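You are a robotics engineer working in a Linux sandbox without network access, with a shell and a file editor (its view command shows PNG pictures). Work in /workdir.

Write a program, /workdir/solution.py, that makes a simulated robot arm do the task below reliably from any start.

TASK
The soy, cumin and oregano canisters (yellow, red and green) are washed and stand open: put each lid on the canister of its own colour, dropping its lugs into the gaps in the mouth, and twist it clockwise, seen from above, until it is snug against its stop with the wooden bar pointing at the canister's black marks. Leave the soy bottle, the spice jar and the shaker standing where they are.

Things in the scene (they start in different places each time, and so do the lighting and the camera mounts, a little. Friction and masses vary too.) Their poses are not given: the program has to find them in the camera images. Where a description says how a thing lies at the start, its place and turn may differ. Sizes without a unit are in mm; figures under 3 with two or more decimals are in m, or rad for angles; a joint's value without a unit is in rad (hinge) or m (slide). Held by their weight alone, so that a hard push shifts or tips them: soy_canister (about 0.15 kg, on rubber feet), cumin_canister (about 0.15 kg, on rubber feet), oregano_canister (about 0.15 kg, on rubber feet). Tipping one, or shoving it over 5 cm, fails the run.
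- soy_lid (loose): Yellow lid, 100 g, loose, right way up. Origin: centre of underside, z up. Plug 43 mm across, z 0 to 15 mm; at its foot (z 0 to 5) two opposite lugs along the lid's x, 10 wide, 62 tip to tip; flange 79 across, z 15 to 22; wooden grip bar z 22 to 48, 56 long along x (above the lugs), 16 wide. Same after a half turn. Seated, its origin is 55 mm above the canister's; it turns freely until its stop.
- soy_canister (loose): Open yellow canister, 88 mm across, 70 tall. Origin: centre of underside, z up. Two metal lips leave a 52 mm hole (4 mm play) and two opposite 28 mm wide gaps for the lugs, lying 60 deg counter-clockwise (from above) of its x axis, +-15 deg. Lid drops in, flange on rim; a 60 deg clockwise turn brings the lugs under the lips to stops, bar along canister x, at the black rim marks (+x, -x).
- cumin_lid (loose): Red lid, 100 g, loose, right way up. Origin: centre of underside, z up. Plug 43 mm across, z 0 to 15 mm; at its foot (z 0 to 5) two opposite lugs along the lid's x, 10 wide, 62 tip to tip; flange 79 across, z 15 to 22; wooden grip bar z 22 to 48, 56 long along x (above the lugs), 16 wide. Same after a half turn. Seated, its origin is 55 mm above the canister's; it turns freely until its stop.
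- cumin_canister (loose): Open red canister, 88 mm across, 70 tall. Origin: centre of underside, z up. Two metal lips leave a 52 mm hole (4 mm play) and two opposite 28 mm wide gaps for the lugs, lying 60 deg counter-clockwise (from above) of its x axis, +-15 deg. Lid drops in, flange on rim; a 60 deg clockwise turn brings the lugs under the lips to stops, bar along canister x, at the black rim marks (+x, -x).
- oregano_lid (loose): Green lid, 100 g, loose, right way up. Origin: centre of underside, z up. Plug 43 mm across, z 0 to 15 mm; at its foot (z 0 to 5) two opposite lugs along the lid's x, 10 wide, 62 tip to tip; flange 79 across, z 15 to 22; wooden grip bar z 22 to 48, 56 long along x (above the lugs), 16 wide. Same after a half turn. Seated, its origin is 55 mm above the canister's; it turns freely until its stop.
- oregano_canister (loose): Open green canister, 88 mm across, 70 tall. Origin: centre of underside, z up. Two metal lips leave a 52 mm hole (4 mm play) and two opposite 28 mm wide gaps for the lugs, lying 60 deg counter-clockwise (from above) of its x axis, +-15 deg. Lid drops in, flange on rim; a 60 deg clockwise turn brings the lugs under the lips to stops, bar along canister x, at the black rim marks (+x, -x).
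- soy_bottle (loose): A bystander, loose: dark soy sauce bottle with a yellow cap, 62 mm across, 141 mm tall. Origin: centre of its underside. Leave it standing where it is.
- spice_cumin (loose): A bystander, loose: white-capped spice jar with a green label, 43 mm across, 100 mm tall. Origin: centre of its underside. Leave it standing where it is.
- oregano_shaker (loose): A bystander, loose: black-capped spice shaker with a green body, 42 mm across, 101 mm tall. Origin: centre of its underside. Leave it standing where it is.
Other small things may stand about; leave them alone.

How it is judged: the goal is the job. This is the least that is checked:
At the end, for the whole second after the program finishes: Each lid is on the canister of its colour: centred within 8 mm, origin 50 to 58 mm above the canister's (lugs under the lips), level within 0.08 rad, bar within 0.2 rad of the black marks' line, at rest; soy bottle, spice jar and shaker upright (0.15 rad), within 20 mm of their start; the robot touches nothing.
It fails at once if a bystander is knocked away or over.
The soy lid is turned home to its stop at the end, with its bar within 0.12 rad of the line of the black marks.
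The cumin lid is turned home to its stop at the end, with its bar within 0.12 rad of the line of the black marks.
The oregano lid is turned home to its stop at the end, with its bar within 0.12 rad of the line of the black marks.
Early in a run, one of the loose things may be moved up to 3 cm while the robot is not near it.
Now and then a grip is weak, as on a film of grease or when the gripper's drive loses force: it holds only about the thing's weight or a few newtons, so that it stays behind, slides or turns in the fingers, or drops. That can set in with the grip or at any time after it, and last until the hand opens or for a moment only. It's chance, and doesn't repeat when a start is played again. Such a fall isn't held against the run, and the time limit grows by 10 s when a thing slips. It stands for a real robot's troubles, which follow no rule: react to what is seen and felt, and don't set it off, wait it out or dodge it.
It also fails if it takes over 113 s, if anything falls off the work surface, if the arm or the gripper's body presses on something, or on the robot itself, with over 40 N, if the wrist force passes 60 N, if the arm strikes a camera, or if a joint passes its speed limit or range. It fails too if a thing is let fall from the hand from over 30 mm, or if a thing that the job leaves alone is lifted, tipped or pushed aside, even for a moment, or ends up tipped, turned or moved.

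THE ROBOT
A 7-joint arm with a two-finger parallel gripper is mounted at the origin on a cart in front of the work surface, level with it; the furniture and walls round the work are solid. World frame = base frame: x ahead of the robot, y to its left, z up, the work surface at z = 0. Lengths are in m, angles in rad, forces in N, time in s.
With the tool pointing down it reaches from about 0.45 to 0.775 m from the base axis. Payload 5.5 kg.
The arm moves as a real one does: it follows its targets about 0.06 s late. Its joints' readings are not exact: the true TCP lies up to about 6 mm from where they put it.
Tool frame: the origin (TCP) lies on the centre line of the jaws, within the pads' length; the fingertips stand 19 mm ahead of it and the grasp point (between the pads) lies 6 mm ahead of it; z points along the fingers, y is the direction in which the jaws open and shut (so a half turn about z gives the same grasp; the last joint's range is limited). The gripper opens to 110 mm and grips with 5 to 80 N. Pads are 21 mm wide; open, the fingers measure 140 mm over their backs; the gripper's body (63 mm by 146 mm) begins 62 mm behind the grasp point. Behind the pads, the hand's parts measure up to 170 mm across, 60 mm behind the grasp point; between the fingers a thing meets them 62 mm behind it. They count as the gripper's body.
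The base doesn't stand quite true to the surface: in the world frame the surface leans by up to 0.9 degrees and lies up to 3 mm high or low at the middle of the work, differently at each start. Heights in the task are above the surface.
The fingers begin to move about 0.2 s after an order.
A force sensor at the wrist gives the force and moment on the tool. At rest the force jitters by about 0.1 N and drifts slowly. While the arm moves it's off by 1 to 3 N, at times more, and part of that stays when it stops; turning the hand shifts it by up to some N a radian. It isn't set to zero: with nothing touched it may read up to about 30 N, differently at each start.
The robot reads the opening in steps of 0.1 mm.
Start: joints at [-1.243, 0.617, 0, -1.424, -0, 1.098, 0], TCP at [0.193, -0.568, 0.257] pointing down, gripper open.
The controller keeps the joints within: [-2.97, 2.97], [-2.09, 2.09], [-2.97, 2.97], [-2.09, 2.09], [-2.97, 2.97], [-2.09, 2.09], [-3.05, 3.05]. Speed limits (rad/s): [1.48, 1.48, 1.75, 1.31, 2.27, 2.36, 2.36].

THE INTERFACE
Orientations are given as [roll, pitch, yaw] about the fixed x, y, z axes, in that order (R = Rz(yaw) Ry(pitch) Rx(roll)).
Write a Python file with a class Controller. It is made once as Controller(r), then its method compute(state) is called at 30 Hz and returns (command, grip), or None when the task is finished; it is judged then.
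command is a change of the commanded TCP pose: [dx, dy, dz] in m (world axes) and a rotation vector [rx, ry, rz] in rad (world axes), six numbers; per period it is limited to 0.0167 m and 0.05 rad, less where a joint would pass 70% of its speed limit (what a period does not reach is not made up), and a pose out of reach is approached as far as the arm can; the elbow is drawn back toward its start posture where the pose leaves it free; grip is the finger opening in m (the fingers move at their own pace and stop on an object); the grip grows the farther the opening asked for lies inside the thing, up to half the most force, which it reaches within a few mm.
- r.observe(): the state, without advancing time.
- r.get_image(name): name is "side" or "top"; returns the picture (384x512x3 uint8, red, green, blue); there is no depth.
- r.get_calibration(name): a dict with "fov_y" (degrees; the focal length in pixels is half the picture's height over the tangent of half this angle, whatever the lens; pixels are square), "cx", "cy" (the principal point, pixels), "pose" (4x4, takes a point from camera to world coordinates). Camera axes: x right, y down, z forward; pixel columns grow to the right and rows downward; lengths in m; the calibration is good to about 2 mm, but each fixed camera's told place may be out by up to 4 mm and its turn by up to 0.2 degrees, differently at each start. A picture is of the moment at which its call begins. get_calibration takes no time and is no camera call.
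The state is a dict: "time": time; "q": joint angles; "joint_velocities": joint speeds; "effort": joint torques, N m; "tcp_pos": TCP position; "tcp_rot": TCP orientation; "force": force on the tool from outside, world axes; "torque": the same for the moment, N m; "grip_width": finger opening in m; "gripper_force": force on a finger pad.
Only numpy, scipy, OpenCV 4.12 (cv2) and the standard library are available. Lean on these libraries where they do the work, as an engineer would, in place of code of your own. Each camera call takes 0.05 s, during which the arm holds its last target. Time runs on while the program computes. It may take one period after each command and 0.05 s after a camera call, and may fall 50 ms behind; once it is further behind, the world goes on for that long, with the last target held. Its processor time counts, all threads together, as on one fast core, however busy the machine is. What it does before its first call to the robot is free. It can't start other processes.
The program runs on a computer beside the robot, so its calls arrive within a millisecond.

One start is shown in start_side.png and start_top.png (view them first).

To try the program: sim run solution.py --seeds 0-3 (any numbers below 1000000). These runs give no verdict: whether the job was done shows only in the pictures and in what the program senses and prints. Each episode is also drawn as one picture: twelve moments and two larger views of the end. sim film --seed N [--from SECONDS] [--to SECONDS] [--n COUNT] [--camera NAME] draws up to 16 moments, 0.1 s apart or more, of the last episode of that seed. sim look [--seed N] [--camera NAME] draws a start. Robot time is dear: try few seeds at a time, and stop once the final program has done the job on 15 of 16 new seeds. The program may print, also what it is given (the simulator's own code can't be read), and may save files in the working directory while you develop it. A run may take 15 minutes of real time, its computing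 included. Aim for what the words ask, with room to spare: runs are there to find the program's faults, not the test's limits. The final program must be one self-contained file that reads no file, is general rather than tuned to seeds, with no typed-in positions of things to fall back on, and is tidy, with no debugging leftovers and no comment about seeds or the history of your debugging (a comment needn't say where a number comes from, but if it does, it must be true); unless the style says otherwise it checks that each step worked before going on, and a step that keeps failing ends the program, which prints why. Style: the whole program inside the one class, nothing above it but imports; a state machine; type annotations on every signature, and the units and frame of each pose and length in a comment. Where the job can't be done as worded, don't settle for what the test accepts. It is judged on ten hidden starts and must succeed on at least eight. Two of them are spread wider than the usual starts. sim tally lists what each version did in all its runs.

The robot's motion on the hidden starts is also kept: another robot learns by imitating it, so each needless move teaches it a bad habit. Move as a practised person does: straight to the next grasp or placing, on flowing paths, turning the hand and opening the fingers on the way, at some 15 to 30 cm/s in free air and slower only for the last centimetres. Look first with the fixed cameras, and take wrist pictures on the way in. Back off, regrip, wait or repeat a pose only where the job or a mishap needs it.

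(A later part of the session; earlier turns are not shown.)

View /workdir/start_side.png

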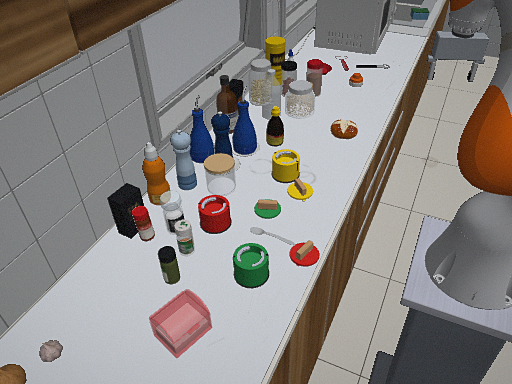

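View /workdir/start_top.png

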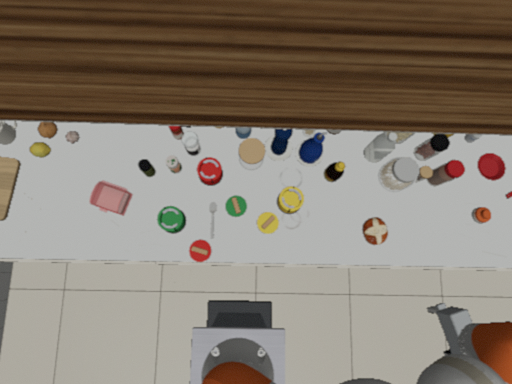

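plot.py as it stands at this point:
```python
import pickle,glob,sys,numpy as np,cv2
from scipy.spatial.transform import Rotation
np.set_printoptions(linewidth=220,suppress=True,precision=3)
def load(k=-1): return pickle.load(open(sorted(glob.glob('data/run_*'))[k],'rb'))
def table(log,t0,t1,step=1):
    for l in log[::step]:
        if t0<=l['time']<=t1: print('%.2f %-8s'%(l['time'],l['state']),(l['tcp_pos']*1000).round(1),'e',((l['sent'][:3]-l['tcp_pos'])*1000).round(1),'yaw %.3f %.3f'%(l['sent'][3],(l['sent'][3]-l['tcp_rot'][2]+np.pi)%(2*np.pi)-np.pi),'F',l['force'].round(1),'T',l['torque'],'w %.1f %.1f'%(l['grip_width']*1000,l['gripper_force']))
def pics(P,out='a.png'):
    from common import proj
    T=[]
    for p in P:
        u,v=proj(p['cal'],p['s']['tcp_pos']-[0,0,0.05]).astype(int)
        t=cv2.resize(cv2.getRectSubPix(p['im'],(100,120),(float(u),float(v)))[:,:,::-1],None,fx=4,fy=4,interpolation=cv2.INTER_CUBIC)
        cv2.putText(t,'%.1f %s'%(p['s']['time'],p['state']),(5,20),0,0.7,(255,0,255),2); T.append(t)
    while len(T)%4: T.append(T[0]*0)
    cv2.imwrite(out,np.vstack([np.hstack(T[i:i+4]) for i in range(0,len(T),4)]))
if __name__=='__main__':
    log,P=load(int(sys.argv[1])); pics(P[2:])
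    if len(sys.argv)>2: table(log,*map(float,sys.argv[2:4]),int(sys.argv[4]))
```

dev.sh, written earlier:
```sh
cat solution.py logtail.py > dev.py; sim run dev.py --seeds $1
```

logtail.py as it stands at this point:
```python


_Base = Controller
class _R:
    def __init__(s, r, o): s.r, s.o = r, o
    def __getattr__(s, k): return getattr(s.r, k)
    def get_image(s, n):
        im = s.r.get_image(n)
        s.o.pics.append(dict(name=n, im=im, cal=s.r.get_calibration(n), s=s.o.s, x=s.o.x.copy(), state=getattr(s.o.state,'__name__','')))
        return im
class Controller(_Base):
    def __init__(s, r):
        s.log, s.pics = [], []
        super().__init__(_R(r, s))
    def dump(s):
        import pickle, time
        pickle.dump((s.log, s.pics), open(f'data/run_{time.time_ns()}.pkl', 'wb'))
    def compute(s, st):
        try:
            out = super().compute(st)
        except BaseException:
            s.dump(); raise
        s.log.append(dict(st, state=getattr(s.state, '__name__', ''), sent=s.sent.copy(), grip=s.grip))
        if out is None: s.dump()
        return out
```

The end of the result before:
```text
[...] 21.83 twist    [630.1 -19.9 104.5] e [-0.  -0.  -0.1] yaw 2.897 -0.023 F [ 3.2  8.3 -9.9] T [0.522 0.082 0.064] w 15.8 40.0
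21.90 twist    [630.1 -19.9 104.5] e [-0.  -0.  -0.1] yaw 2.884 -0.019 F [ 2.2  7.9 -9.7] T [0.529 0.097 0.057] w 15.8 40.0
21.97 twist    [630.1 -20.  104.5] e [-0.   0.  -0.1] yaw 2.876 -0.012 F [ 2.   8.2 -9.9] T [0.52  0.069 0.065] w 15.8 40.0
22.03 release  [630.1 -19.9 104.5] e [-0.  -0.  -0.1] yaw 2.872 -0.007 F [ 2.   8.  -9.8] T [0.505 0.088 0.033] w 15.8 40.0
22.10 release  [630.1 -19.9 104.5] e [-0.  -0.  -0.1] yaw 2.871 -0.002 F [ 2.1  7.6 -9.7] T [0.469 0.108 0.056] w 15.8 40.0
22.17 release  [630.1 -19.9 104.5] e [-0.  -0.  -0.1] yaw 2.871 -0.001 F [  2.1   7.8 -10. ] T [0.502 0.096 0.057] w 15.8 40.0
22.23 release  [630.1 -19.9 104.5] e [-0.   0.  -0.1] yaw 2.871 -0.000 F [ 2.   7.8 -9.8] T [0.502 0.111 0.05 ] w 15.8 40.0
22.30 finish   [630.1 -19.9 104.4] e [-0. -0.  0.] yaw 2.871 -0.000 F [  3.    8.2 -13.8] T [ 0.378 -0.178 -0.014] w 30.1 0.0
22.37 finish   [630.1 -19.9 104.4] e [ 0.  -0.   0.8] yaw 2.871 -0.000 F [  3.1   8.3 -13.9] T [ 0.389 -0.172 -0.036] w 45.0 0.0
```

```bash
cd /workdir; python3 - <<'E'
from plot import *
log,P=load()
t=np.array([l['time'] for l in log]);p=np.array([l['tcp_pos'] for l in log]);s=np.array([l['sent'][:3] for l in log])
ok=np.abs(np.diff(t)-1/30)<1e-3
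v=np.diff(p,axis=0); e=s[:-1]-p[1:]
k=(v[ok]*e[ok]).sum()/(v[ok]**2).sum(); r=np.linalg.norm(e-k*v,axis=1)*1000
print(k,np.percentile(r[ok],[50,90,99,100]),r[~ok], np.diff(t)[~ok])
q=np.array([l['q'] for l in log]); print(q.min(0),q.max(0))
print([(round(l['q'][6]+l['sent'][3]-np.arctan2(l['tcp_pos'][1],l['tcp_pos'][0]),2)) for l in log[::60]])
E
```

```text
1.6578348952191841 [0.409 2.172 3.183 4.103] [ 0.119 16.242  4.766 16.117  4.294 15.875  4.492] [0.45  0.083 0.133 0.083 0.083 0.083 0.083]
[-1.243  0.427 -0.147 -2.036 -0.275  0.427 -0.969] [ 0.584  0.906  0.339 -1.305  0.152  1.106  1.163]
[np.float64(3.14), np.float64(3.28), np.float64(3.32), np.float64(3.29), np.float64(3.07), np.float64(3.22), np.float64(3.21), np.float64(3.19), np.float64(3.17), np.float64(3.2), np.float64(3.0), np.float64(3.07)]
```

```bash
cd /workdir; python3 - <<'E'
from plot import *
log,P=load()
t=np.array([l['time'] for l in log]);p=np.array([l['tcp_pos'] for l in log]);s=np.array([l['sent'][:3] for l in log])
ok=np.abs(np.diff(t)-1/30)<1e-3
for n in (2,3,4,5):
  I=np.array([i for i in range(8,len(t)) if ok[i-8:i].all() and log[i]['state'] not in('twist','release')])
  A=np.stack([(s[I-k]-s[I-k-1]).ravel() for k in range(1,n+1)],1); y=(s[I-1]-p[I]).ravel()
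  c=np.linalg.lstsq(A,y,rcond=None)[0]; print(c,np.percentile(np.abs(A@c-y)*1000,[50,90,99,100]))
E
```

```text
[0.911 0.748] [0.042 0.131 0.246 0.299]
[ 0.598  1.382 -0.324] [0.041 0.118 0.26  0.324]
[ 1.036  0.066  1.021 -0.467] [0.039 0.114 0.26  0.32 ]
[ 0.638  1.65  -1.402  1.222 -0.452] [0.038 0.114 0.259 0.317]
```

```bash
cd /workdir; cat > solution.py <<'E'
from collections import deque
from dataclasses import dataclass
from itertools import permutations
from typing import Any, Callable, Optional

import cv2
import numpy as np
from scipy.spatial.transform import Rotation


class Controller:
    """Closes three bayonet canisters, each with the lid of its own colour.

    States per lid: approach, descend, close, carry, insert, twist, release; inspect ends the job.
    A mishap leads through set_down and let_go to step_aside and resurvey, and so back to approach.

    Parts are located by fitting rendered models to the pictures. A Kalman filter joins the fits and the
    felt heights into one estimate of the parts, the surface and the cameras' errors. Lid and canister are
    measured in the same side picture just before they meet, so errors of arm and camera cancel.

    Lengths are in m, angles in rad, forces in N and times in s unless marked. "World" is the base frame
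    as the joint readings give it. A "pose" is the TCP's [x, y, z, yaw] in the world, tool pointing down.
    A "leg" is (pose, speed): m/s, or rad/s for a turn on the spot.
    """

    PERIOD = 1 / 30                 # s
    COLOURS = {"yellow": (53, 15), "red": (0, 14), "green": (135, 35)}  # hue and its tolerance, degrees
    MAX_TRIES = 5                   # approaches to one lid

    SEAT = 0.055                    # m, seated lid's origin above the canister's
    LIPS = 0.069                    # m, top of the lips above the canister's origin
    BAR_WIDTH = 0.016               # m
    TWIST = np.pi / 3               # rad, from the gaps to the stop
    SNUG = 0.07                     # rad, turned beyond the marks so that the lugs bear on their stops
    HOME = 0.11                     # rad, most by which a finished bar may be seen short of the marks

    GRIP_HEIGHT = 0.050             # m, TCP above the lid's origin
    GRIP_HEIGHT_CROWDED = 0.056     # m, the same where the hand must clear a closed canister
    CROWDED = 0.115                 # m, distance between centres below which it must
    FINGERTIP = 0.019               # m, along tool z
    OPENING = 0.050                 # m, between the pads
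    CLEAR = 0.125                   # m, above the surface: clears jars and closed canisters
    CLEAR_TALL = 0.165              # m, above the surface: clears the soy bottle
    INNER_REACH = 0.45              # m, from the base axis
    FAST, MEDIUM, CREEP = 0.28, 0.16, 0.018     # m/s
    TURN_RATE = 1.2                 # rad/s
    TOUCH, PRESS = 6.0, 3.0         # N, upward on the tool: contact, and the load kept while twisting

    # Filter state, world frame: each camera's shift (m) and turn (rad); the surface's height (m) and its
    # slopes in x and y; then each part's origin (m; in the tool frame while the part is in the hand).
    CAMERA_SLOTS = {"side": slice(0, 6), "top": slice(6, 12)}
    SURFACE = slice(12, 15)

    BACKGROUND, DARK, WALL, FACE, MOUTH, TRIM_SIDE, TRIM = range(7)  # evenly coloured areas of a model
    PATCH, FINE = 64, 4             # px across a fitted patch, and samples along one px
    FOCUS = {"lid": 0.028, "open": 0.062, "closed": 0.075, "perched": 0.089}  # m above the origin: point measured
    GOOD_SCORE = 0.68

    @dataclass(eq=False)
    class Part:
        colour: str
        shape: str                  # name of its model
        slot: slice                 # its origin in the filter state
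        yaw: float = 0.0            # rad, world, of its x axis
        where: str = "unknown"      # or: table, hand, perched (on a canister), seated, twisted, home
        tries: int = 0

    @dataclass
    class View:
        name: str
        focal: float                # px
        centre: np.ndarray          # px
        pose: np.ndarray            # 4x4, camera to world, m
        image: np.ndarray
        white: np.ndarray           # colour of the bare surface

    @dataclass
    class Fit:
        pos: np.ndarray             # m, world, the part's origin
        angle: float                # rad: yaw in the world; for a held lid, pitch about tool y
        score: float                # 0 to 1, likeness to the picture
        seen: float                 # share of the part that nothing known hides

    def __init__(self, r: Any) -> None:
        cv2.setNumThreads(1)
        self.r = r
        self.models = self.build_models()
        self.cells = 7 * np.arange(self.PATCH ** 2).reshape(self.PATCH, -1).repeat(self.FINE, 0).repeat(self.FINE, 1)
        self.lids = {c: self.Part(c, "lid", slice(15 + 6 * i, 18 + 6 * i)) for i, c in enumerate(self.COLOURS)}
        self.cans = {c: self.Part(c, "open", slice(18 + 6 * i, 21 + 6 * i)) for i, c in enumerate(self.COLOURS)}
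        self.parts = [*self.cans.values(), *self.lids.values()]
        self.todo: list[str] = []
        self.lid, self.can = self.parts[3], self.parts[0]   # the pair being worked on
        self.tall = np.empty((0, 2))                        # m, world xy covered by bottles

        self.x = np.zeros(33)
        self.cov = np.diag(np.r_[([0.003] * 3 + [0.002] * 3) * 2, 0.002, 0.009, 0.009, [0.1] * 18] ** 2)
        for shared in ([0, 6], [1, 7], [2, 8, 12]):         # the arm's own error shifts all of these alike
            self.cov[np.ix_(shared, shared)] += 0.003 ** 2

        self.readings: dict = {}
        self.pos, self.rot = np.zeros(3), Rotation.identity()   # measured TCP: m, world
        self.lifts: deque = deque(maxlen=8)                     # N, recent forces along world z
        self.unloaded = 0.0                                     # N, that force with nothing touched
        self.grip = self.OPENING

        self.legs: deque = deque()
        self.kernel = np.hanning(17)[1:-1] / np.hanning(17).sum()
        self.trail: deque = deque(maxlen=len(self.kernel))      # last poses along the legs, before smoothing
        self.sent: deque = deque(maxlen=3)                      # last poses commanded
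        self.sent_rot = Rotation.identity()
        self.lean = Rotation.identity()                         # of the surface in the world
        self.give = 0.0                                         # m, world z, yielded to the load in a twist
        self.steady = 0                                         # periods since time last skipped

        self.grasp_yaw = self.drop_yaw = 0.0                    # rad, world: which half turn the hand uses
        self.picked_at = np.zeros(3)                            # m, world, where the held lid lay
        self.misses = 0                                         # failed insertions in this grasp
        self.surveyed = False                                   # the lid was just found with the arm aside
        self.state: Optional[Callable[[], None]] = self.survey
        self.ticks = 0                                          # periods spent in the state

    def compute(self, state: dict) -> Optional[tuple[np.ndarray, float]]:
        on_time = state["time"] - self.readings.get("time", 0.0) < 1.1 * self.PERIOD
        self.steady = self.steady + 1 if on_time else 0
        self.readings = state
        self.pos, self.rot = np.array(state["tcp_pos"]), Rotation.from_euler("xyz", state["tcp_rot"])
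        self.lifts.append(state["force"][2])
        if not self.sent:
            self.sent.extend([np.r_[self.pos, state["tcp_rot"][2]]] * 3)
            self.sent_rot = self.rot
            self.halt(self.sent[-1])
        self.ticks += 1
        self.state()
        return None if self.state is None else (self.advance(), self.grip)

    # ------------------------------------------------------------------ states

    def enter(self, state: Optional[Callable[[], None]]) -> None:
        self.state, self.ticks = state, 0

    def note(self, message: str) -> None:
        print(f"{self.readings['time']:.1f} s: {message}")

    def give_up(self, reason: str) -> None:
        self.note(f"stopping: {reason}")
        self.enter(None)

    def survey(self) -> None:
        """Find all parts with both cameras and choose the order of the work."""
        top, side = self.look("top"), self.look("side")
        fits = {part: self.search(top, part) for part in self.parts}
        missing = [f"{p.colour} {'lid' if p.shape == 'lid' else 'canister'}" for p in fits if not self.good(fits[p])]
        if missing:
            if self.ticks >= 3:
                self.give_up("cannot find the " + ", ".join(missing))
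            return
        for part, fit in fits.items():
            part.where = "table"
            self.relocate(top, part, fit)
        for part in self.parts:
            self.refresh(side, part)
        self.tall = self.find_bottles(top)
        _, slope_x, slope_y = self.x[self.SURFACE]
        self.lean = Rotation.from_rotvec([slope_y, -slope_x, 0])
        self.todo = list(min(permutations(self.COLOURS), key=self.order_cost))
        self.next_lid()

    def next_lid(self) -> None:
        """Set off for the next lid, or rise clear of the last one."""
        if not self.todo:
            self.go([(np.r_[self.trail[-1][:2], max(self.trail[-1][2], 0.2), self.trail[-1][3]], self.MEDIUM)])
            return self.enter(self.inspect)
        self.lid, self.can = self.lids[self.todo[0]], self.cans[self.todo[0]]
        if self.lid.where == "unknown":
            return self.make_room()
        self.lid.tries += 1
        if self.lid.tries > self.MAX_TRIES:
            return self.give_up(f"the {self.lid.colour} lid is not home after {self.MAX_TRIES} tries")
        self.choose_yaws()
        self.grip, self.misses = self.OPENING, 0
        goal = self.grasp_pose()
        self.go(self.hop(goal, self.FINGERTIP) + [(goal + [0, 0, 0.04, 0], self.FAST)])
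        self.enter(self.approach)

    def approach(self) -> None:
        """Fly to the lid and, on the way in, check that it still lies there."""
        if np.linalg.norm(self.grasp_pose()[:2] - self.pos[:2]) > 0.04 and not self.arrived():
            return
        if self.ticks < 3:
            return
        side = self.look("side")
        confirmed = self.lid.where == "table" and self.refresh(side, self.lid)
        self.check_twisted([side])
        if not confirmed and not self.surveyed:
            self.note(f"the {self.lid.colour} lid is not where it was")
            return self.make_room()
        self.surveyed = False
        goal = self.grasp_pose()
        above = np.r_[goal[:2], max(self.pos[2] - 0.02, goal[2] + 0.04), goal[3]]
        overhead = np.linalg.norm(self.trail[-1][:2] - goal[:2]) < 0.006
        self.go([(above, self.FAST)] * (not overhead) + [(goal + [0, 0, 0.01, 0], 0.2), (goal, 0.05)])
        self.enter(self.descend)

    def descend(self) -> None:
        """Lower the fingers round the bar; they are ordered shut as the hand arrives."""
        if self.ticks == 1:
            self.unloaded = np.mean(self.lifts)
        if self.load() > 2 * self.TOUCH:
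            self.note(f"the hand is blocked above the {self.lid.colour} lid")
            self.halt(self.pose() + [0, 0, 0.002, 0])
            if self.pos[2] > self.grasp_pose()[2] + 0.008:
                return self.make_room()
        elif not self.arrived(0.004):
            return
        self.grip = 0.0
        self.enter(self.close)

    def close(self) -> None:
        """Wait for a firm grip on the bar, and note how the lid sits in the hand."""
        width, firm = self.readings["grip_width"], self.readings["gripper_force"] > 15
        on_bar = abs(width - self.BAR_WIDTH) < 0.003
        if not (on_bar and firm):
            if self.ticks < 24:
                return
            if not on_bar:
                self.note(f"the fingers missed the {self.lid.colour} lid's bar ({1000 * width:.0f} mm apart)")
                return self.open_hand("unknown")
        lay = self.lid.where
        self.take_in_hand()
        if lay == "seated":
            return self.start_twist()
        if lay == "table":
            side = self.look("side")
            fit = self.track(side, self.lid)
            if self.good(fit):
                self.sighted(side, self.lid, fit)
        self.start_carry()

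    def start_carry(self) -> None:
        """Head for a point over the canister from which the side camera sees lid and canister apart."""
        ray = self.r.get_calibration("side")["pose"][:3, 3] - self.x[self.can.slot]
        height = np.clip(0.062 + 0.084 * (ray[2] - 0.1) / np.hypot(*ray[:2]), self.CLEAR, self.CLEAR_TALL)
        goal = self.drop_pose(height)
        legs = self.hop(goal, self.x[self.lid.slot][2])
        self.go(legs + [(goal, self.FAST), (goal - [0, 0, 0.02, 0], 0.05)])
        self.enter(self.carry)

    def carry(self) -> None:
        """Carry the lid; over the canister, measure both in one picture and line them up."""
        if self.dropped():
            return
        if not self.arrived() and (len(self.legs) > 1 or np.linalg.norm(self.drop_pose(0)[:2] - self.pos[:2]) > 0.004):
            return
        side = self.look("side")
        fit = self.track(side, self.lid)
        self.refresh(side, self.can)
        if self.good(fit):
            if abs(fit.angle) > 0.12:
                self.note(f"the {self.lid.colour} lid has tilted in the fingers")
                return self.start_set_down()
            if self.surprise(side, self.lid, fit) > 3:
                self.note(f"the {self.lid.colour} lid has slid in the fingers")
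                self.cov[self.lid.slot, self.lid.slot] += np.diag([0.004, 0.0, 0.01]) ** 2
            self.sighted(side, self.lid, fit)
        doubt = np.sqrt(self.cov[self.lid.slot, self.lid.slot][2, 2]) if self.good(fit) else 0.015
        mouth = self.drop_pose(self.LIPS + 0.005 + doubt)
        overhead = np.linalg.norm(self.trail[-1][:2] - mouth[:2]) < 0.006
        self.go([(np.r_[mouth[:2], self.trail[-1][2], mouth[3]], self.MEDIUM)] * (not overhead)
                + [(mouth, self.MEDIUM), (self.drop_pose(self.SEAT - 0.016), self.CREEP)])
        self.unloaded = np.mean(self.lifts)
        self.enter(self.insert)

    def insert(self) -> None:
        """Lower the lid until it touches; the height tells the flange on the rim from the plug on the lips."""
        if self.dropped() or not (self.touched() or self.arrived()):
            return
        height = self.pos[2] - self.drop_pose(0)[2]
        self.halt(self.pose() + [0, 0, 0.0002, 0])
        seated = height < (self.SEAT + self.LIPS) / 2
        level = self.SEAT if seated else self.LIPS
        if abs(height - level) < 0.005:
            self.update(lambda x: self.place(x, self.lid)[2] - x[self.can.slot][2], level, 0.0007)
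        if seated:
            return self.start_twist()
        self.misses += 1
        self.note(f"the {self.lid.colour} lid met the canister {1000 * (height - self.SEAT):.0f} mm above its seat")
        if self.misses < 2:
            self.start_carry()
        else:
            self.start_set_down()

    def start_twist(self) -> None:
        """Turn clockwise about the lid's own axis, easing into the stop."""
        start = self.trail[-1]
        home = self.near(self.can.yaw, start[3] - self.TWIST / 2) - self.SNUG
        offset = self.x[self.lid.slot] * [1, 1, 0]
        axis = start[:3] + self.tool(start[3]).apply(offset)
        yaws = [*np.linspace(start[3], min(home + 0.12, start[3]), 6)[1:], min(home, start[3])]
        self.go([(np.r_[axis - self.tool(yaw).apply(offset), yaw], rate) for yaw, rate in zip(yaws, [1.0] * 5 + [0.35])])
        self.enter(self.twist)

    def twist(self) -> None:
        """Keep a light load on the rim, so that the lugs stay below the lips."""
        self.give = np.clip(self.give + np.clip(6e-6 * (self.load() - self.PRESS), -5e-5, 2e-4), -0.003, 0.003)
        if self.dropped():
            return
        if self.arrived(0.0005):
            self.can.shape = "closed"
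            self.todo.pop(0)
            self.open_hand("twisted")

    def open_hand(self, where: str) -> None:
        self.lid.where, self.grip = where, self.OPENING
        self.enter(self.release)

    def release(self) -> None:
        """Leave as soon as the pads are off the bar."""
        if self.readings["grip_width"] > self.BAR_WIDTH + 0.004 and self.ticks > 5:
            self.halt(self.sent[-1])
            self.next_lid()
        elif self.ticks > 60:
            self.give_up("the fingers do not open")

    def inspect(self) -> None:
        """With the hand clear, make sure that every lid is home."""
        if not self.arrived(0.002):
            return
        self.check_twisted([self.look("side"), self.look("top")])
        if self.todo:
            return self.next_lid()
        for lid in self.lids.values():
            if lid.where != "home":
                self.note(f"the {lid.colour} lid was felt to seat, but is hidden from the cameras")
        self.note("all lids are on")
        self.enter(None)

    # ------------------------------------------------------------------ recovery

    def dropped(self) -> bool:
        """Start the search for the lid if the fingers have closed on nothing."""
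        if self.readings["grip_width"] > self.BAR_WIDTH - 0.005:
            return False
        self.note(f"the {self.lid.colour} lid has left the fingers")
        self.lid.where, self.grip = "unknown", self.OPENING
        self.x[self.lid.slot] = self.pos
        self.go([])
        self.enter(self.glance)
        return True

    def glance(self) -> None:
        """A lid that only stayed behind can be found without moving the arm away."""
        if self.ticks < 15:
            return
        if np.linalg.norm(self.x[self.lid.slot][:2] - self.picked_at[:2]) < 0.05 and self.picked_at[2] < 0.03:
            self.x[self.lid.slot] = self.picked_at
            side = self.look("side")
            fit = self.track(side, self.lid)
            if self.good(fit, 0.75):
                self.lid.where, self.surveyed = "table", True
                self.relocate(side, self.lid, fit)
        self.next_lid()

    def start_set_down(self) -> None:
        """Put the lid back where it lay on the surface, to take it afresh."""
        goal = np.r_[self.picked_at[:2], self.surface(self.x, self.picked_at), self.grasp_yaw]
        goal[2] += self.x[self.lid.slot][2]
        self.go(self.hop(goal, self.x[self.lid.slot][2] + 0.01)
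                + [(goal + [0, 0, 0.025, 0], self.MEDIUM), (goal - [0, 0, 0.02, 0], self.CREEP)])
        self.enter(self.set_down)

    def set_down(self) -> None:
        if self.dropped():
            return
        if len(self.legs) > 2:
            self.unloaded = np.mean(self.lifts)
        elif self.touched() or self.arrived():
            self.halt(self.pose() + [0, 0, 0.0005, 0])
            self.open_hand("unknown")

    def make_room(self) -> None:
        """Swing the arm out of the cameras' way, to the side away from the pair in work."""
        self.lid.where, self.grip = "unknown", self.OPENING
        bearings = [np.arctan2(p[1], p[0]) for p in (self.pos, self.x[self.can.slot], self.picked_at)]
        now, aside = bearings[0], max(min(bearings) - 0.6, -1.2)
        goal = np.r_[0.48 * np.cos(aside), 0.48 * np.sin(aside), 0.2, self.trail[-1][3] + aside - now]
        self.go(self.hop(goal, self.FINGERTIP))
        self.enter(self.resurvey)

    def resurvey(self) -> None:
        """Find the lid again, on the surface or on a canister."""
        if not self.arrived(0.002):
            return
        top, side = self.look("top"), self.look("side")
        self.tall = np.unique(np.vstack([self.tall, self.find_bottles(top)]), axis=0)
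        self.can.shape = "open"
        if self.find_on_canister(top, side) or self.find_loose(top):
            if self.lid.where == "home":
                self.todo.pop(0)
            self.surveyed = self.lid.where != "home"
            return self.next_lid()
        self.lid.tries += 1
        if self.lid.tries > self.MAX_TRIES:
            return self.give_up(f"cannot find the {self.lid.colour} lid right way up and within reach")
        self.make_room()

    def find_on_canister(self, top: View, side: View) -> bool:
        """Look for the lid on its own canister, seated or resting on the lips."""
        fits = {shape: self.track(side, self.Part(self.can.colour, shape, self.can.slot, self.can.yaw), guess=True)
                for shape in ("open", "closed", "perched")}
        shape = max(fits, key=lambda name: fits[name].score)
        if shape != "closed" or not self.good(fits[shape]):
            return False
        self.can.shape = "closed"
        fit = fits[shape]
        self.can.yaw = self.find_marks([side, top], self.can, fit.pos)
        self.relocate(side, self.can, self.Fit(fit.pos, self.can.yaw, fit.score, fit.seen))
        self.x[self.lid.slot], self.lid.yaw = self.x[self.can.slot] + [0, 0, self.SEAT], fit.angle
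        self.lid.where = "home" if self.is_home(fit.angle, self.can.yaw) else "seated"
        return True

    def find_loose(self, top: View) -> bool:
        """Look for the lid from above; over a canister it is taken to rest on top."""
        fit = self.search(top, self.lid)
        if not self.good(fit, 0.6):
            return False
        camera, up = self.camera(top, self.x), np.array([0, 0, self.FOCUS["lid"]])
        self.lid.where = "table"
        for can in self.cans.values():
            level = self.x[can.slot][2] + self.LIPS - 0.003
            pos = self.unproject(camera, self.project(camera, fit.pos + up), level + up[2]) - up
            if np.linalg.norm(pos[:2] - self.x[can.slot][:2]) < 0.05:
                fit.pos, self.lid.where = pos, "perched"
        self.relocate(top, self.lid, fit)
        for can in self.cans.values():
            if can.shape == "open" and self.lid.where == "table":
                self.refresh(top, can)
        return True

    def check_twisted(self, views: list[View]) -> None:
        """Confirm by sight the lids twisted so far; one that is not home goes back on the list."""
        for colour, lid in self.lids.items():
            can = self.cans[colour]
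            if lid.where != "twisted":
                continue
            fit = self.track(views[0], can, guess=True)
            if fit.seen < 0.6:
                continue
            if self.good(fit) and self.is_home(fit.angle, self.find_marks(views, can, fit.pos)):
                lid.where = "home"
            else:
                self.note(f"the {colour} lid does not look home")
                lid.where = "unknown"
                self.todo.append(colour)

    def is_home(self, bar_yaw: float, marks_yaw: float) -> bool:
        return -2 * self.HOME < self.near(bar_yaw, marks_yaw) - marks_yaw < self.HOME

    # ------------------------------------------------------------------ planning

    @staticmethod
    def near(angle: float, to: float) -> float:
        """The angle, give or take half turns, nearest to another."""
        return to + (angle - to + np.pi / 2) % np.pi - np.pi / 2

    def apart(self, a: Part, b: Part) -> float:
        """Distance between two standing parts in world xy, m."""
        return np.linalg.norm(self.x[a.slot][:2] - self.x[b.slot][:2])

    def order_cost(self, order: tuple[str, ...]) -> float:
        """Travel in m, plus a charge for each lid to be taken from beside a closed canister."""
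        stops = [self.pos] + [self.x[part.slot] for c in order for part in (self.lids[c], self.cans[c])]
        crowded = sum(self.apart(self.lids[c], self.cans[earlier]) < self.CROWDED
                      for i, c in enumerate(order) for earlier in order[:i])
        return np.linalg.norm(np.diff(stops, axis=0)[:, :2], axis=1).sum() + 0.3 * crowded

    def choose_yaws(self) -> None:
        """Choose the half turns for grasp and drop that turn the hand least within the last joint's range."""
        now = self.trail[-1][3]
        at_hand, at_lid, at_can = (np.arctan2(p[1], p[0]) for p in (self.pos, self.x[self.lid.slot], self.x[self.can.slot]))
        base = self.readings["q"][6] + self.pose()[3] - at_hand     # last joint = base + bearing - yaw
        options = []
        for grasp in self.near(self.lid.yaw, now) + np.pi * np.arange(-1, 2):
            for drop in self.near(self.can.yaw + self.TWIST, grasp) + np.pi * np.arange(-1, 2):
                joint = base + np.array([at_lid - grasp, at_can - drop, at_can - drop + self.TWIST + self.SNUG])
                options.append((np.abs(joint).max() > 2.7, abs(grasp - now) + abs(drop - grasp), grasp, drop))
        self.grasp_yaw, self.drop_yaw = min(options)[2:]

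    def grasp_pose(self) -> np.ndarray:
        """Pose with the bar between the pads."""
        crowded = any(can.shape == "closed" and can is not self.can and self.apart(self.lid, can) < self.CROWDED
                      for can in self.cans.values()) and self.lid.where == "table"
        height = self.GRIP_HEIGHT_CROWDED if crowded else self.GRIP_HEIGHT
        return np.r_[self.x[self.lid.slot] + [0, 0, height], self.near(self.lid.yaw, self.grasp_yaw)]

    def drop_pose(self, height: float) -> np.ndarray:
        """Pose with the held lid's origin `height` m above the canister's and its lugs over the gaps."""
        yaw = self.near(self.can.yaw + self.TWIST, self.drop_yaw)
        return np.r_[self.x[self.can.slot] + [0, 0, height] - self.tool(yaw).apply(self.x[self.lid.slot]), yaw]

    def hop(self, goal: np.ndarray, hang: float) -> list[tuple[np.ndarray, float]]:
        """Legs up and across to above a pose, clear of all things with `hang` m of tool or lid below the TCP."""
        share = np.linspace(0, 1, 13)
        path = self.trail[-1] + share[:, None] * (goal - self.trail[-1])
        radius = np.linalg.norm(path[:, :2], axis=1)
        least = np.interp(share, [0, 0.3, 0.7, 1], np.minimum([radius[0], 1, 1, radius[-1]], self.INNER_REACH))
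        path[:, :2] *= np.maximum(1, least / radius)[:, None]
        bottle_near = np.linalg.norm(path[:, None, :2] - self.tall, axis=2).min(initial=1.0) < 0.06
        level = self.surface(self.x, goal) + (self.CLEAR_TALL if bottle_near else self.CLEAR) + hang
        path[:, 2] = np.linspace(max(level, self.trail[-1][2]), max(level, goal[2]), len(path))
        return [(pose, self.FAST) for pose in path]

    # ------------------------------------------------------------------ motion

    def tool(self, yaw: float) -> Rotation:
        """Tool to world, for a tool square to the surface."""
        return self.lean * Rotation.from_euler("xyz", [np.pi, 0, yaw])

    def pose(self) -> np.ndarray:
        """The measured pose."""
        return np.r_[self.pos, self.near(self.readings["tcp_rot"][2], self.sent[-1][3])]

    def load(self) -> float:
        """Upward force on the tool, N."""
        return self.lifts[-1] - self.unloaded

    def touched(self) -> bool:
        """Whether the tool bears on something; until it does, the sensor's drift is followed."""
        if self.load() > self.TOUCH:
            return True
        self.unloaded += 0.1 * np.clip(self.load(), -2, 1)
        return False

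    def go(self, legs: list[tuple[np.ndarray, float]]) -> None:
        self.legs = deque(legs)

    def halt(self, pose: np.ndarray) -> None:
        """Drop the plan and hold a pose at once."""
        self.legs.clear()
        self.trail.extend([pose] * len(self.kernel))
        self.give = 0.0

    def arrived(self, within: float = 0.0002) -> bool:
        """Whether the plan has less than `within` m left, a turn counting as at 0.05 m radius."""
        left = self.trail[-1] - self.kernel @ np.array(self.trail)
        return not self.legs and np.linalg.norm(left * [1, 1, 1, 0.05]) < within

    def advance(self) -> np.ndarray:
        """Run one period along the legs and return the command; averaging the trail rounds every corner."""
        point, time = self.trail[-1], self.PERIOD
        twisting = self.state == self.twist
        while self.legs and time > 0:
            goal, speed = self.legs[0]
            step = goal - point
            need = max(np.linalg.norm(step[:3]) / speed, abs(step[3]) / (speed if twisting else self.TURN_RATE))
            point = self.legs.popleft()[0] if need <= time else point + step * time / need
            time -= need
        self.trail.append(point)
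        if self.steady > 3 and self.state in (self.approach, self.descend, self.carry, self.resurvey):
            self.make_up_shortfall()
        target = self.kernel @ np.array(self.trail) + [0, 0, self.give, 0]
        shift = target[:3] - self.sent[-1][:3]
        shift *= min(1, 0.016 / (np.linalg.norm(shift) + 1e-9))
        turn = np.clip((self.tool(target[3]) * self.sent_rot.inv()).as_rotvec(), [-0.002, -0.002, -0.049], [0.002, 0.002, 0.049])
        self.sent.append(self.sent[-1] + np.r_[shift, turn[2]])
        self.sent_rot = Rotation.from_rotvec(turn) * self.sent_rot
        return np.r_[shift, turn]

    def make_up_shortfall(self) -> None:
        """The robot drops what a joint's speed or range cuts from a command: keep the record of it true."""
        shortfall = self.pose() - np.array([0.75, 0.16, 0.09]) @ np.array(self.sent)    # as the arm lags
        if np.linalg.norm(shortfall * [1, 1, 1, 0.1]) > 0.001:
            self.sent.extend([pose + 0.3 * shortfall for pose in self.sent])
            self.sent_rot = Rotation.from_euler("z", 0.3 * shortfall[3]) * self.sent_rot

    # ------------------------------------------------------------------ estimation

    def surface(self, x: np.ndarray, point: np.ndarray) -> float:
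        """World z of the surface under a world point, m."""
        return x[self.SURFACE] @ [1, point[0] - 0.55, point[1]]

    def place(self, x: np.ndarray, part: Part) -> np.ndarray:
        """A part's origin in the world, m."""
        return self.pos + self.rot.as_matrix() @ x[part.slot] if part.where == "hand" else x[part.slot]

    def linearise(self, model: Callable, sigma: float) -> tuple[np.ndarray, np.ndarray, np.ndarray]:
        """A measurement's expected value, its Jacobian and its covariance."""
        expected = np.atleast_1d(model(self.x))
        jacobian = np.array([model(self.x + step) - expected for step in 1e-6 * np.eye(len(self.x))]).T / 1e-6
        return expected, jacobian, jacobian @ self.cov @ jacobian.T + sigma ** 2 * np.eye(len(expected))

    def update(self, model: Callable, measured: Any, sigma: float) -> None:
        expected, jacobian, spread = self.linearise(model, sigma)
        gain = self.cov @ jacobian.T @ np.linalg.inv(spread)
        self.x = self.x + gain @ (measured - expected)
        self.cov = self.cov - gain @ spread @ gain.T

    def sighting(self, view: View, part: Part, fit: Fit) -> tuple[Callable, np.ndarray, float]:
        """A fit as a measurement: the model of the part's pixel, the pixel seen and its error, px."""
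        up = [0, 0, self.FOCUS[part.shape]]
        return (lambda x: self.project(self.camera(view, x), self.place(x, part) + up),
                self.project(self.camera(view, self.x), fit.pos + up), 0.15 / fit.seen)

    def sighted(self, view: View, part: Part, fit: Fit) -> None:
        self.update(*self.sighting(view, part, fit))

    def surprise(self, view: View, part: Part, fit: Fit) -> float:
        """How far a fit lies from the estimate, in standard deviations."""
        model, pixel, sigma = self.sighting(view, part, fit)
        expected, _, spread = self.linearise(model, sigma)
        return np.sqrt((pixel - expected) @ np.linalg.solve(spread, pixel - expected))

    def relocate(self, view: View, part: Part, fit: Fit) -> None:
        """Forget where a part was and take it from a fit."""
        self.x[part.slot], part.yaw = fit.pos, fit.angle
        self.cov[part.slot, :] = self.cov[:, part.slot] = 0
        self.cov[part.slot, part.slot] = np.diag([0.05, 0.05, 0.05 if part.where == "table" else 0.004]) ** 2
        self.sighted(view, part, fit)
        if part.where == "table":
            self.update(lambda x: x[part.slot][2] - self.surface(x, x[part.slot]), 0.0, 0.0004)

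    def refresh(self, view: View, part: Part) -> bool:
        """Look again for a standing part near its known place; false if it is not seen there."""
        fit = self.track(view, part)
        if not self.good(fit):
            fit = self.track(view, part, guess=True)
        if not self.good(fit):
            return False
        turned = self.near(fit.angle, part.yaw) - part.yaw
        if self.surprise(view, part, fit) > 4.5 or (abs(turned) > 0.12 and fit.seen > 0.8):
            self.note(f"the {part.colour} {'lid' if part.shape == 'lid' else 'canister'} has moved")
            self.relocate(view, part, fit)
        else:
            self.sighted(view, part, fit)
            part.yaw += 0.4 * turned * fit.seen ** 4
        return True

    def take_in_hand(self) -> None:
        """Carry the lid's estimate over to the tool frame; the jaws have centred it in tool y."""
        slot = self.lid.slot
        if self.lid.where == "table":
            self.picked_at = self.x[slot].copy()
        change = np.eye(len(self.x))
        change[slot, slot] = np.diag([1, 0, 1]) @ self.rot.as_matrix().T
        self.x[slot] -= self.pos
        self.x, self.cov = change @ self.x, change @ self.cov @ change.T
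        self.cov[slot, slot] += np.diag([0.001, 0.0007, 0.001]) ** 2
        self.lid.where, self.unloaded = "hand", np.mean(self.lifts)

    # ------------------------------------------------------------------ cameras

    def look(self, name: str) -> View:
        """Take a picture, smoothed so that both cameras blur alike."""
        cal = self.r.get_calibration(name)
        image = cv2.GaussianBlur(np.float32(self.r.get_image(name)), (0, 0), 0.9 if name == "side" else 0.5)
        focal = image.shape[0] / 2 / np.tan(np.radians(cal["fov_y"]) / 2)
        view = self.View(name, focal, np.array([cal["cx"], cal["cy"]]), np.array(cal["pose"]), image, np.ones(3))
        patches = self.sample(view, np.mgrid[0.4:0.7:12j, -0.5:0.5:30j, 0:0:1j].reshape(3, -1).T)
        view.white = np.median(patches[patches.min(axis=1) >= np.median(patches.min(axis=1))], axis=0)
        return view

    def camera(self, view: View, x: np.ndarray) -> tuple:
        """The corrected camera: origin (m, world), axes (camera to world), focal length and centre (px)."""
        error = x[self.CAMERA_SLOTS[view.name]]
        return view.pose[:3, 3] + error[:3], cv2.Rodrigues(error[3:])[0] @ view.pose[:3, :3], view.focal, view.centre

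    @staticmethod
    def project(camera: tuple, points: np.ndarray) -> np.ndarray:
        """World points (m) to pixels."""
        origin, axes, focal, centre = camera
        local = (points - origin) @ axes
        return local[..., :2] / local[..., 2:] * focal + centre

    @staticmethod
    def unproject(camera: tuple, pixels: np.ndarray, z: float) -> np.ndarray:
        """Pixels to world points (m) at the world height z."""
        origin, axes, focal, centre = camera
        rays = (pixels - centre) / focal @ axes[:, :2].T + axes[:, 2]
        return origin + rays * (z - origin[2]) / rays[..., 2:]

    def sample(self, view: View, points: np.ndarray, image: Optional[np.ndarray] = None) -> np.ndarray:
        """Values of the view's picture, or of another like it, at world points (m)."""
        pixels = np.float32(self.project(self.camera(view, self.x), points))
        return cv2.remap(view.image if image is None else image, pixels[None], None, cv2.INTER_LINEAR)[0]

    @staticmethod
    def cut(image: np.ndarray, corner: np.ndarray, size: int) -> np.ndarray:
        """A square of `size` px from the pixel `corner` on."""
        shift = np.float32([[1, 0, -corner[0]], [0, 1, -corner[1]]])
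        return cv2.warpAffine(image, shift, (size, size), flags=cv2.INTER_NEAREST, borderMode=cv2.BORDER_REPLICATE)

    def colour_mask(self, view: View, image: np.ndarray, colour: str) -> np.ndarray:
        hue, tolerance = self.COLOURS[colour]
        hsv = cv2.cvtColor(image / view.white, cv2.COLOR_RGB2HSV)
        off = np.abs(hsv[..., 0] - hue)
        return np.float32((np.minimum(off, 360 - off) < tolerance) & (hsv[..., 1] > 0.15))

    def find_bottles(self, top: View) -> np.ndarray:
        """World xy (m) covered by dark things as broad as the soy bottle."""
        dark = np.uint8(cv2.inRange(top.image / top.white, (0, 0, 0), (0.55, 0.55, 0.7)))
        dark = cv2.morphologyEx(dark, cv2.MORPH_OPEN, cv2.getStructuringElement(cv2.MORPH_ELLIPSE, (13, 13)))
        points = self.unproject(self.camera(top, self.x), 2 * np.argwhere(dark[::2, ::2])[:, ::-1], 0.05)[:, :2]
        points = points[(points[:, 0] > 0.4) & (np.linalg.norm(points, axis=1) < 0.9)]
        for part in self.parts:
            points = points[np.linalg.norm(points - self.x[part.slot][:2], axis=1) > 0.055]
        return points

    # ------------------------------------------------------------------ models

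    @staticmethod
    def arc(radius: float, start: float = 0.0, stop: float = 348.75, count: int = 32) -> np.ndarray:
        """Outline in mm, between two angles in degrees."""
        angles = np.radians(np.linspace(start, stop, count))
        return radius * np.c_[np.cos(angles), np.sin(angles)]

    @staticmethod
    def box(x0: float, x1: float, y0: float, y1: float) -> np.ndarray:
        """Outline in mm."""
        return np.array([[x0, y0], [x1, y0], [x1, y1], [x0, y1]], float)

    @staticmethod
    def prism(outline: np.ndarray, *heights: float) -> np.ndarray:
        """Points in m of an outline (mm) at some heights (mm)."""
        return np.vstack([np.c_[outline, np.full(len(outline), z)] for z in heights]) / 1000

    def build_models(self) -> dict[str, list[tuple[int, np.ndarray, bool]]]:
        """Convex pieces in drawing order: (area, points in the part's frame, seen only through the mouth)."""
        arc, box, prism = self.arc, self.box, self.prism
        bar = box(-28, 28, -8, 8)
        lid = [(self.DARK, prism(box(-31, 31, -5, 5), 0, 5), False),
               (self.WALL, prism(arc(39.5), 15, 22), False), (self.FACE, prism(arc(39.5), 22), False),
               (self.TRIM_SIDE, prism(bar, 22, 48), False), (self.TRIM, prism(bar, 48), False)]
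        body = [(self.DARK, prism(arc(45), 0, 7), False),
                (self.WALL, prism(arc(44), 7, 70), False), (self.FACE, prism(arc(44), 70), False)]
        lips = [np.vstack([arc(radius, start, start + 28, 3) for radius in (26.5, 35)])
                for middle in (-30, 150) for start in range(middle - 56, middle + 56, 28)]
        mouth = [(self.MOUTH, prism(arc(34), 70), False), (self.FACE, prism(arc(34), 45), True),
                 *[(self.TRIM_SIDE, prism(piece, 64, 69), True) for piece in lips],
                 *[(self.TRIM, prism(piece, 69), True) for piece in lips],
                 *[(self.DARK, prism(sign * box(38, 44, -1.5, 1.5), 70), False) for sign in (1, -1)]]
        seated, perched = ([(area, points + [0, 0, z], False) for area, points, _ in lid[1:]] for z in (self.SEAT, self.LIPS))
        return {"lid": lid, "open": body + mouth, "closed": body + seated, "perched": body + perched}

    def axes(self, part: Part, angle: float) -> np.ndarray:
        """Part to world, for a fit's angle."""
        if part.where == "hand":
            return (self.rot * Rotation.from_euler("xy", [np.pi, angle])).as_matrix()
        return Rotation.from_euler("z", angle).as_matrix()

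    def render(self, camera: tuple, part: Part, focus: np.ndarray, angle: float, corner: np.ndarray) -> np.ndarray:
        """Each area's share of each pixel of a patch, with the part's measured point at `focus` (m, world)."""
        axes = self.axes(part, angle)
        origin = focus - axes[:, 2] * self.FOCUS[part.shape]
        areas = np.zeros((self.PATCH * self.FINE,) * 2, np.uint8)
        inside = np.full_like(areas, self.MOUTH)
        for area, points, within in self.models[part.shape]:
            pixels = (self.project(camera, points @ axes.T + origin) - corner + 0.5) * self.FINE - 0.5
            cv2.fillConvexPoly(inside if within else areas, cv2.convexHull(np.int32(pixels * 16)), area, shift=4)
        np.copyto(areas, inside, where=areas == self.MOUTH)
        counts = np.bincount((self.cells + areas).ravel(), minlength=7 * self.PATCH ** 2)
        return cv2.GaussianBlur(np.float32(counts).reshape(self.PATCH, self.PATCH, 7) / self.FINE ** 2, (5, 5), 0.8)

    def unhidden(self, view: View, part: Part, pos: np.ndarray) -> np.ndarray:
        """Mask of the pixels in which neither the hand nor another part hides a part at `pos` (m, world)."""
        camera = self.camera(view, self.x)
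        distance = np.linalg.norm(pos - camera[0])
        solids = []
        if np.linalg.norm(self.pos - camera[0]) < distance + 0.05:
            gap = 500 * self.readings["grip_width"]         # mm, tool y; the hand's pieces are in the tool frame
            hand = [self.prism(sign * self.box(-11, 11, gap, gap + 15), -56, 20) for sign in (1, -1)]
            hand += [self.prism(self.box(-32, 32, -74, 74), -135, -55), self.prism(self.arc(65), -350, -135)]
            solids = [self.pos + self.rot.apply(points) for points in hand]
        for other in self.parts:
            at = self.place(self.x, other)
            if other.slot != part.slot and other.where in ("table", "hand") and np.linalg.norm(at - camera[0]) < distance:
                axes = self.axes(other, 0.0 if other.where == "hand" else other.yaw)
                solids += [at + points @ axes.T for area, points, within in self.models[other.shape]
                           if area in (self.WALL, self.TRIM_SIDE) and not within]
        free = np.ones(view.image.shape[:2], np.uint8)
        for points in solids:
            cv2.fillConvexPoly(free, cv2.convexHull(np.int32(self.project(camera, points) * 16)), 0, shift=4)
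        return np.float32(cv2.erode(free, np.ones((3, 3), np.uint8)))

    # ------------------------------------------------------------------ fitting

    def good(self, fit: Optional[Fit], score: float = GOOD_SCORE) -> bool:
        return fit is not None and fit.score > score and fit.seen > 0.2

    def search(self, view: View, part: Part) -> Optional[Fit]:
        """The best fit of a part to any blob of its colour within reach."""
        camera = self.camera(view, self.x)
        density = cv2.blur(cv2.blur(self.colour_mask(view, view.image, part.colour), (21, 21)), (9, 9))
        fits = []
        while density.max() > 0.35:
            pixel = cv2.minMaxLoc(density)[3]
            cv2.circle(density, pixel, 19, 0, -1)
            pos = self.unproject(camera, np.array(pixel), 0.65 * self.FOCUS[part.shape]) * [1, 1, 0]
            if pos[0] > 0.33 and np.linalg.norm(pos) < 0.82:
                fits.append(self.fit(view, part, pos, None, self.unhidden(view, part, pos)))
        return max(fits, key=lambda fit: fit.score, default=None)

    def track(self, view: View, part: Part, guess: bool = False) -> Fit:
        """Fit a part within a few cm of its known place, from its known angle or from a guess."""
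        camera, pos = self.camera(view, self.x), self.place(self.x, part)
        angle = 0.0 if part.where == "hand" else part.yaw
        up = np.array([0, 0, self.FOCUS[part.shape]])
        free = self.unhidden(view, part, pos)
        if part.where != "hand":
            reach = 16                                      # px
            corner = np.round(self.project(camera, pos + 0.6 * up)) - self.PATCH // 2
            cover = self.render(camera, part, pos + up, angle, corner)
            template = cover[..., [self.WALL, self.FACE, self.MOUTH]].sum(axis=2) - 0.5
            template *= cv2.erode(cover[..., self.BACKGROUND], np.ones((5, 5))) < 0.5
            image, visible = (self.cut(a, corner - reach, self.PATCH + 2 * reach) for a in (view.image, free))
            match = cv2.matchTemplate((self.colour_mask(view, image, part.colour) - 0.5) * visible, template, cv2.TM_CCORR)
            shift = np.array(cv2.minMaxLoc(match)[3]) - reach
            pos = self.unproject(camera, self.project(camera, pos + up) + shift, pos[2] + up[2]) - up
        return self.fit(view, part, pos, None if guess else angle, free)

    def guess_yaw(self, view: View, part: Part, focus: np.ndarray) -> float:
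        """Rough world yaw, from where a ring about the part's axis crosses the pale bar or lips."""
        radius, rise, offset = (30, 7, np.pi / 6) if part.shape == "open" else (20, 20 if part.shape == "lid" else 28, 0.0)
        ring = self.arc(radius)
        colours = self.sample(view, focus + self.prism(ring, rise))
        pale = colours.min(axis=1) / (colours.max(axis=1) + 1)
        return np.angle(pale @ (ring @ [1, 1j]) ** 2) / 2 + offset

    def fit(self, view: View, part: Part, pos: np.ndarray, angle: Optional[float], free: np.ndarray) -> Fit:
        """Slide and turn a model, level with `pos` (m, world), onto the picture by robust Gauss-Newton steps.

        The areas' colours are solved for along the way and the background is filled in from around the part.
        """
        camera, up = self.camera(view, self.x), np.array([0, 0, self.FOCUS[part.shape]])
        corner = np.round(self.project(camera, pos + 0.6 * up)) - self.PATCH // 2
        patch, free = self.cut(view.image, corner, self.PATCH), self.cut(free, corner, self.PATCH)
        focus, guessing = pos + up, angle is None
        for i in range(12):
            if guessing and i in (0, 3):
                angle = self.guess_yaw(view, part, focus)
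            cover = self.render(camera, part, focus, angle, corner)
            if i % 3 == 0:
                ahead, back = (self.render(camera, part, focus, angle + step, corner) for step in (0.06, -0.06))
                by_angle = (ahead - back) / 0.12
            around = cv2.erode(np.float32(cover[..., self.BACKGROUND] > 0.98), np.ones((3, 3)))
            use = (around == 0) & (free > 0)
            if use.sum() < 100:
                return self.Fit(pos, angle, 0.0, 0.0)
            around *= free
            behind = (cv2.GaussianBlur(patch * around[..., None], (0, 0), 1.5)[use]
                      / (cv2.GaussianBlur(around, (0, 0), 1.5)[use][:, None] + 1e-9))
            share, own = cover[use][:, 1:], patch[use] - cover[use][:, :1] * behind
            weight = np.ones(len(share))
            for _ in range(2):
                colours = np.linalg.solve(share.T * weight @ share + 1e-3 * np.eye(6), share.T * weight @ own)
                error = own - share @ colours
                weight = 1 / (1 + (error ** 2).sum(axis=1) / 30 ** 2)
            by_v, by_u = np.gradient(cover, axis=(0, 1))
            jacobian = np.stack([(d[:, 1:] @ colours + d[:, :1] * behind).ravel()
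                                 for d in (-by_u[use], -by_v[use], by_angle[use])])
            weighted = jacobian * np.repeat(weight, 3)
            step = np.linalg.solve(weighted @ jacobian.T + np.eye(3), weighted @ error.ravel())
            focus = self.unproject(camera, self.project(camera, focus) + 0.85 * np.clip(step[:2], -3, 3), focus[2])
            angle += 0.85 * np.clip(step[2], -0.4, 0.4)
            if np.abs(step * [1, 1, 6]).max() < 0.07 and i >= 3 * guessing:
                break
        face = use & (cover[..., self.FACE] > 0.8)
        coloured = self.colour_mask(view, patch, part.colour)[face].sum() / max(face.sum(), 1)
        contrast = weight @ ((patch[use] - np.average(patch[use], 0, weight)) ** 2).sum(axis=1)
        score = coloured * (1 - np.sqrt(weight @ (error ** 2).sum(axis=1) / contrast))
        return self.Fit(focus - up, angle, score, np.average(free, weights=1 - cover[..., self.BACKGROUND]))

    def find_marks(self, views: list[View], can: Part, pos: np.ndarray) -> float:
        """World yaw of the black marks of a closed canister at `pos` (m, world); the known yaw if none shows."""
        view = views[0]
        ring = self.arc(1, 0, 359, 360)
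        towards = (view.pose[:3, 3] - pos)[:2]
        facing = ring @ towards / np.linalg.norm(towards)
        free = self.unhidden(view, can, pos)
        bands = [pos + self.prism(44 * ring, z) for z in (48, 53, 58, 63)]
        value = np.mean([self.sample(view, band).max(axis=1) for band in bands], axis=0)
        shown = (facing > 0.35) & np.all([self.sample(view, band, free) > 0.99 for band in bands], axis=0)
        flank = np.minimum(np.roll(value, 12), np.roll(value, -12))
        darkness = (1 - value / flank) * shown
        if darkness.max() < 0.12:
            return can.yaw
        return self.near(np.radians(darkness.argmax()), can.yaw)
E
cat >> logtail.py <<'E'
    def note(s, m):
        super().note(m)
    def track(s, view, part, guess=False):
        f = super().track(view, part, guess)
        if s.readings['time'] > 0 or f.score<0.75: print('  %.1f %s %s %s %s score %.2f seen %.2f ang %.3f (%.3f) d %s sur %.1f' % (s.readings['time'], view.name, part.colour, part.shape, part.where, f.score, f.seen, s.near(f.angle, 0 if part.where=='hand' else part.yaw), part.yaw, ((f.pos-s.place(s.x,part))*1000).round(1)[:2], s.surprise(view,part,f) if f.seen>0 else -1))
        return f
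    def find_marks(s, v, can, pos):
        y = super().find_marks(v, can, pos); print('     marks %.3f' % y); return y
    def start_twist(s):
        super().start_twist()
    def update(s, model, measured, sigma):
        if sigma == 0.0007: print('  %.1f contact err %.1f mm, inhand %s' % (s.readings['time'], 1000*(model(s.x)-measured), (s.x[s.lid.slot]*1000).round(1)))
        super().update(model, measured, sigma)
E
sed -i 's/s=s.o.s,/s=s.o.readings,/; s/sent=s.sent.copy()/sent=s.sent[-1].copy()/' logtail.py
time bash dev.sh 0-3
```

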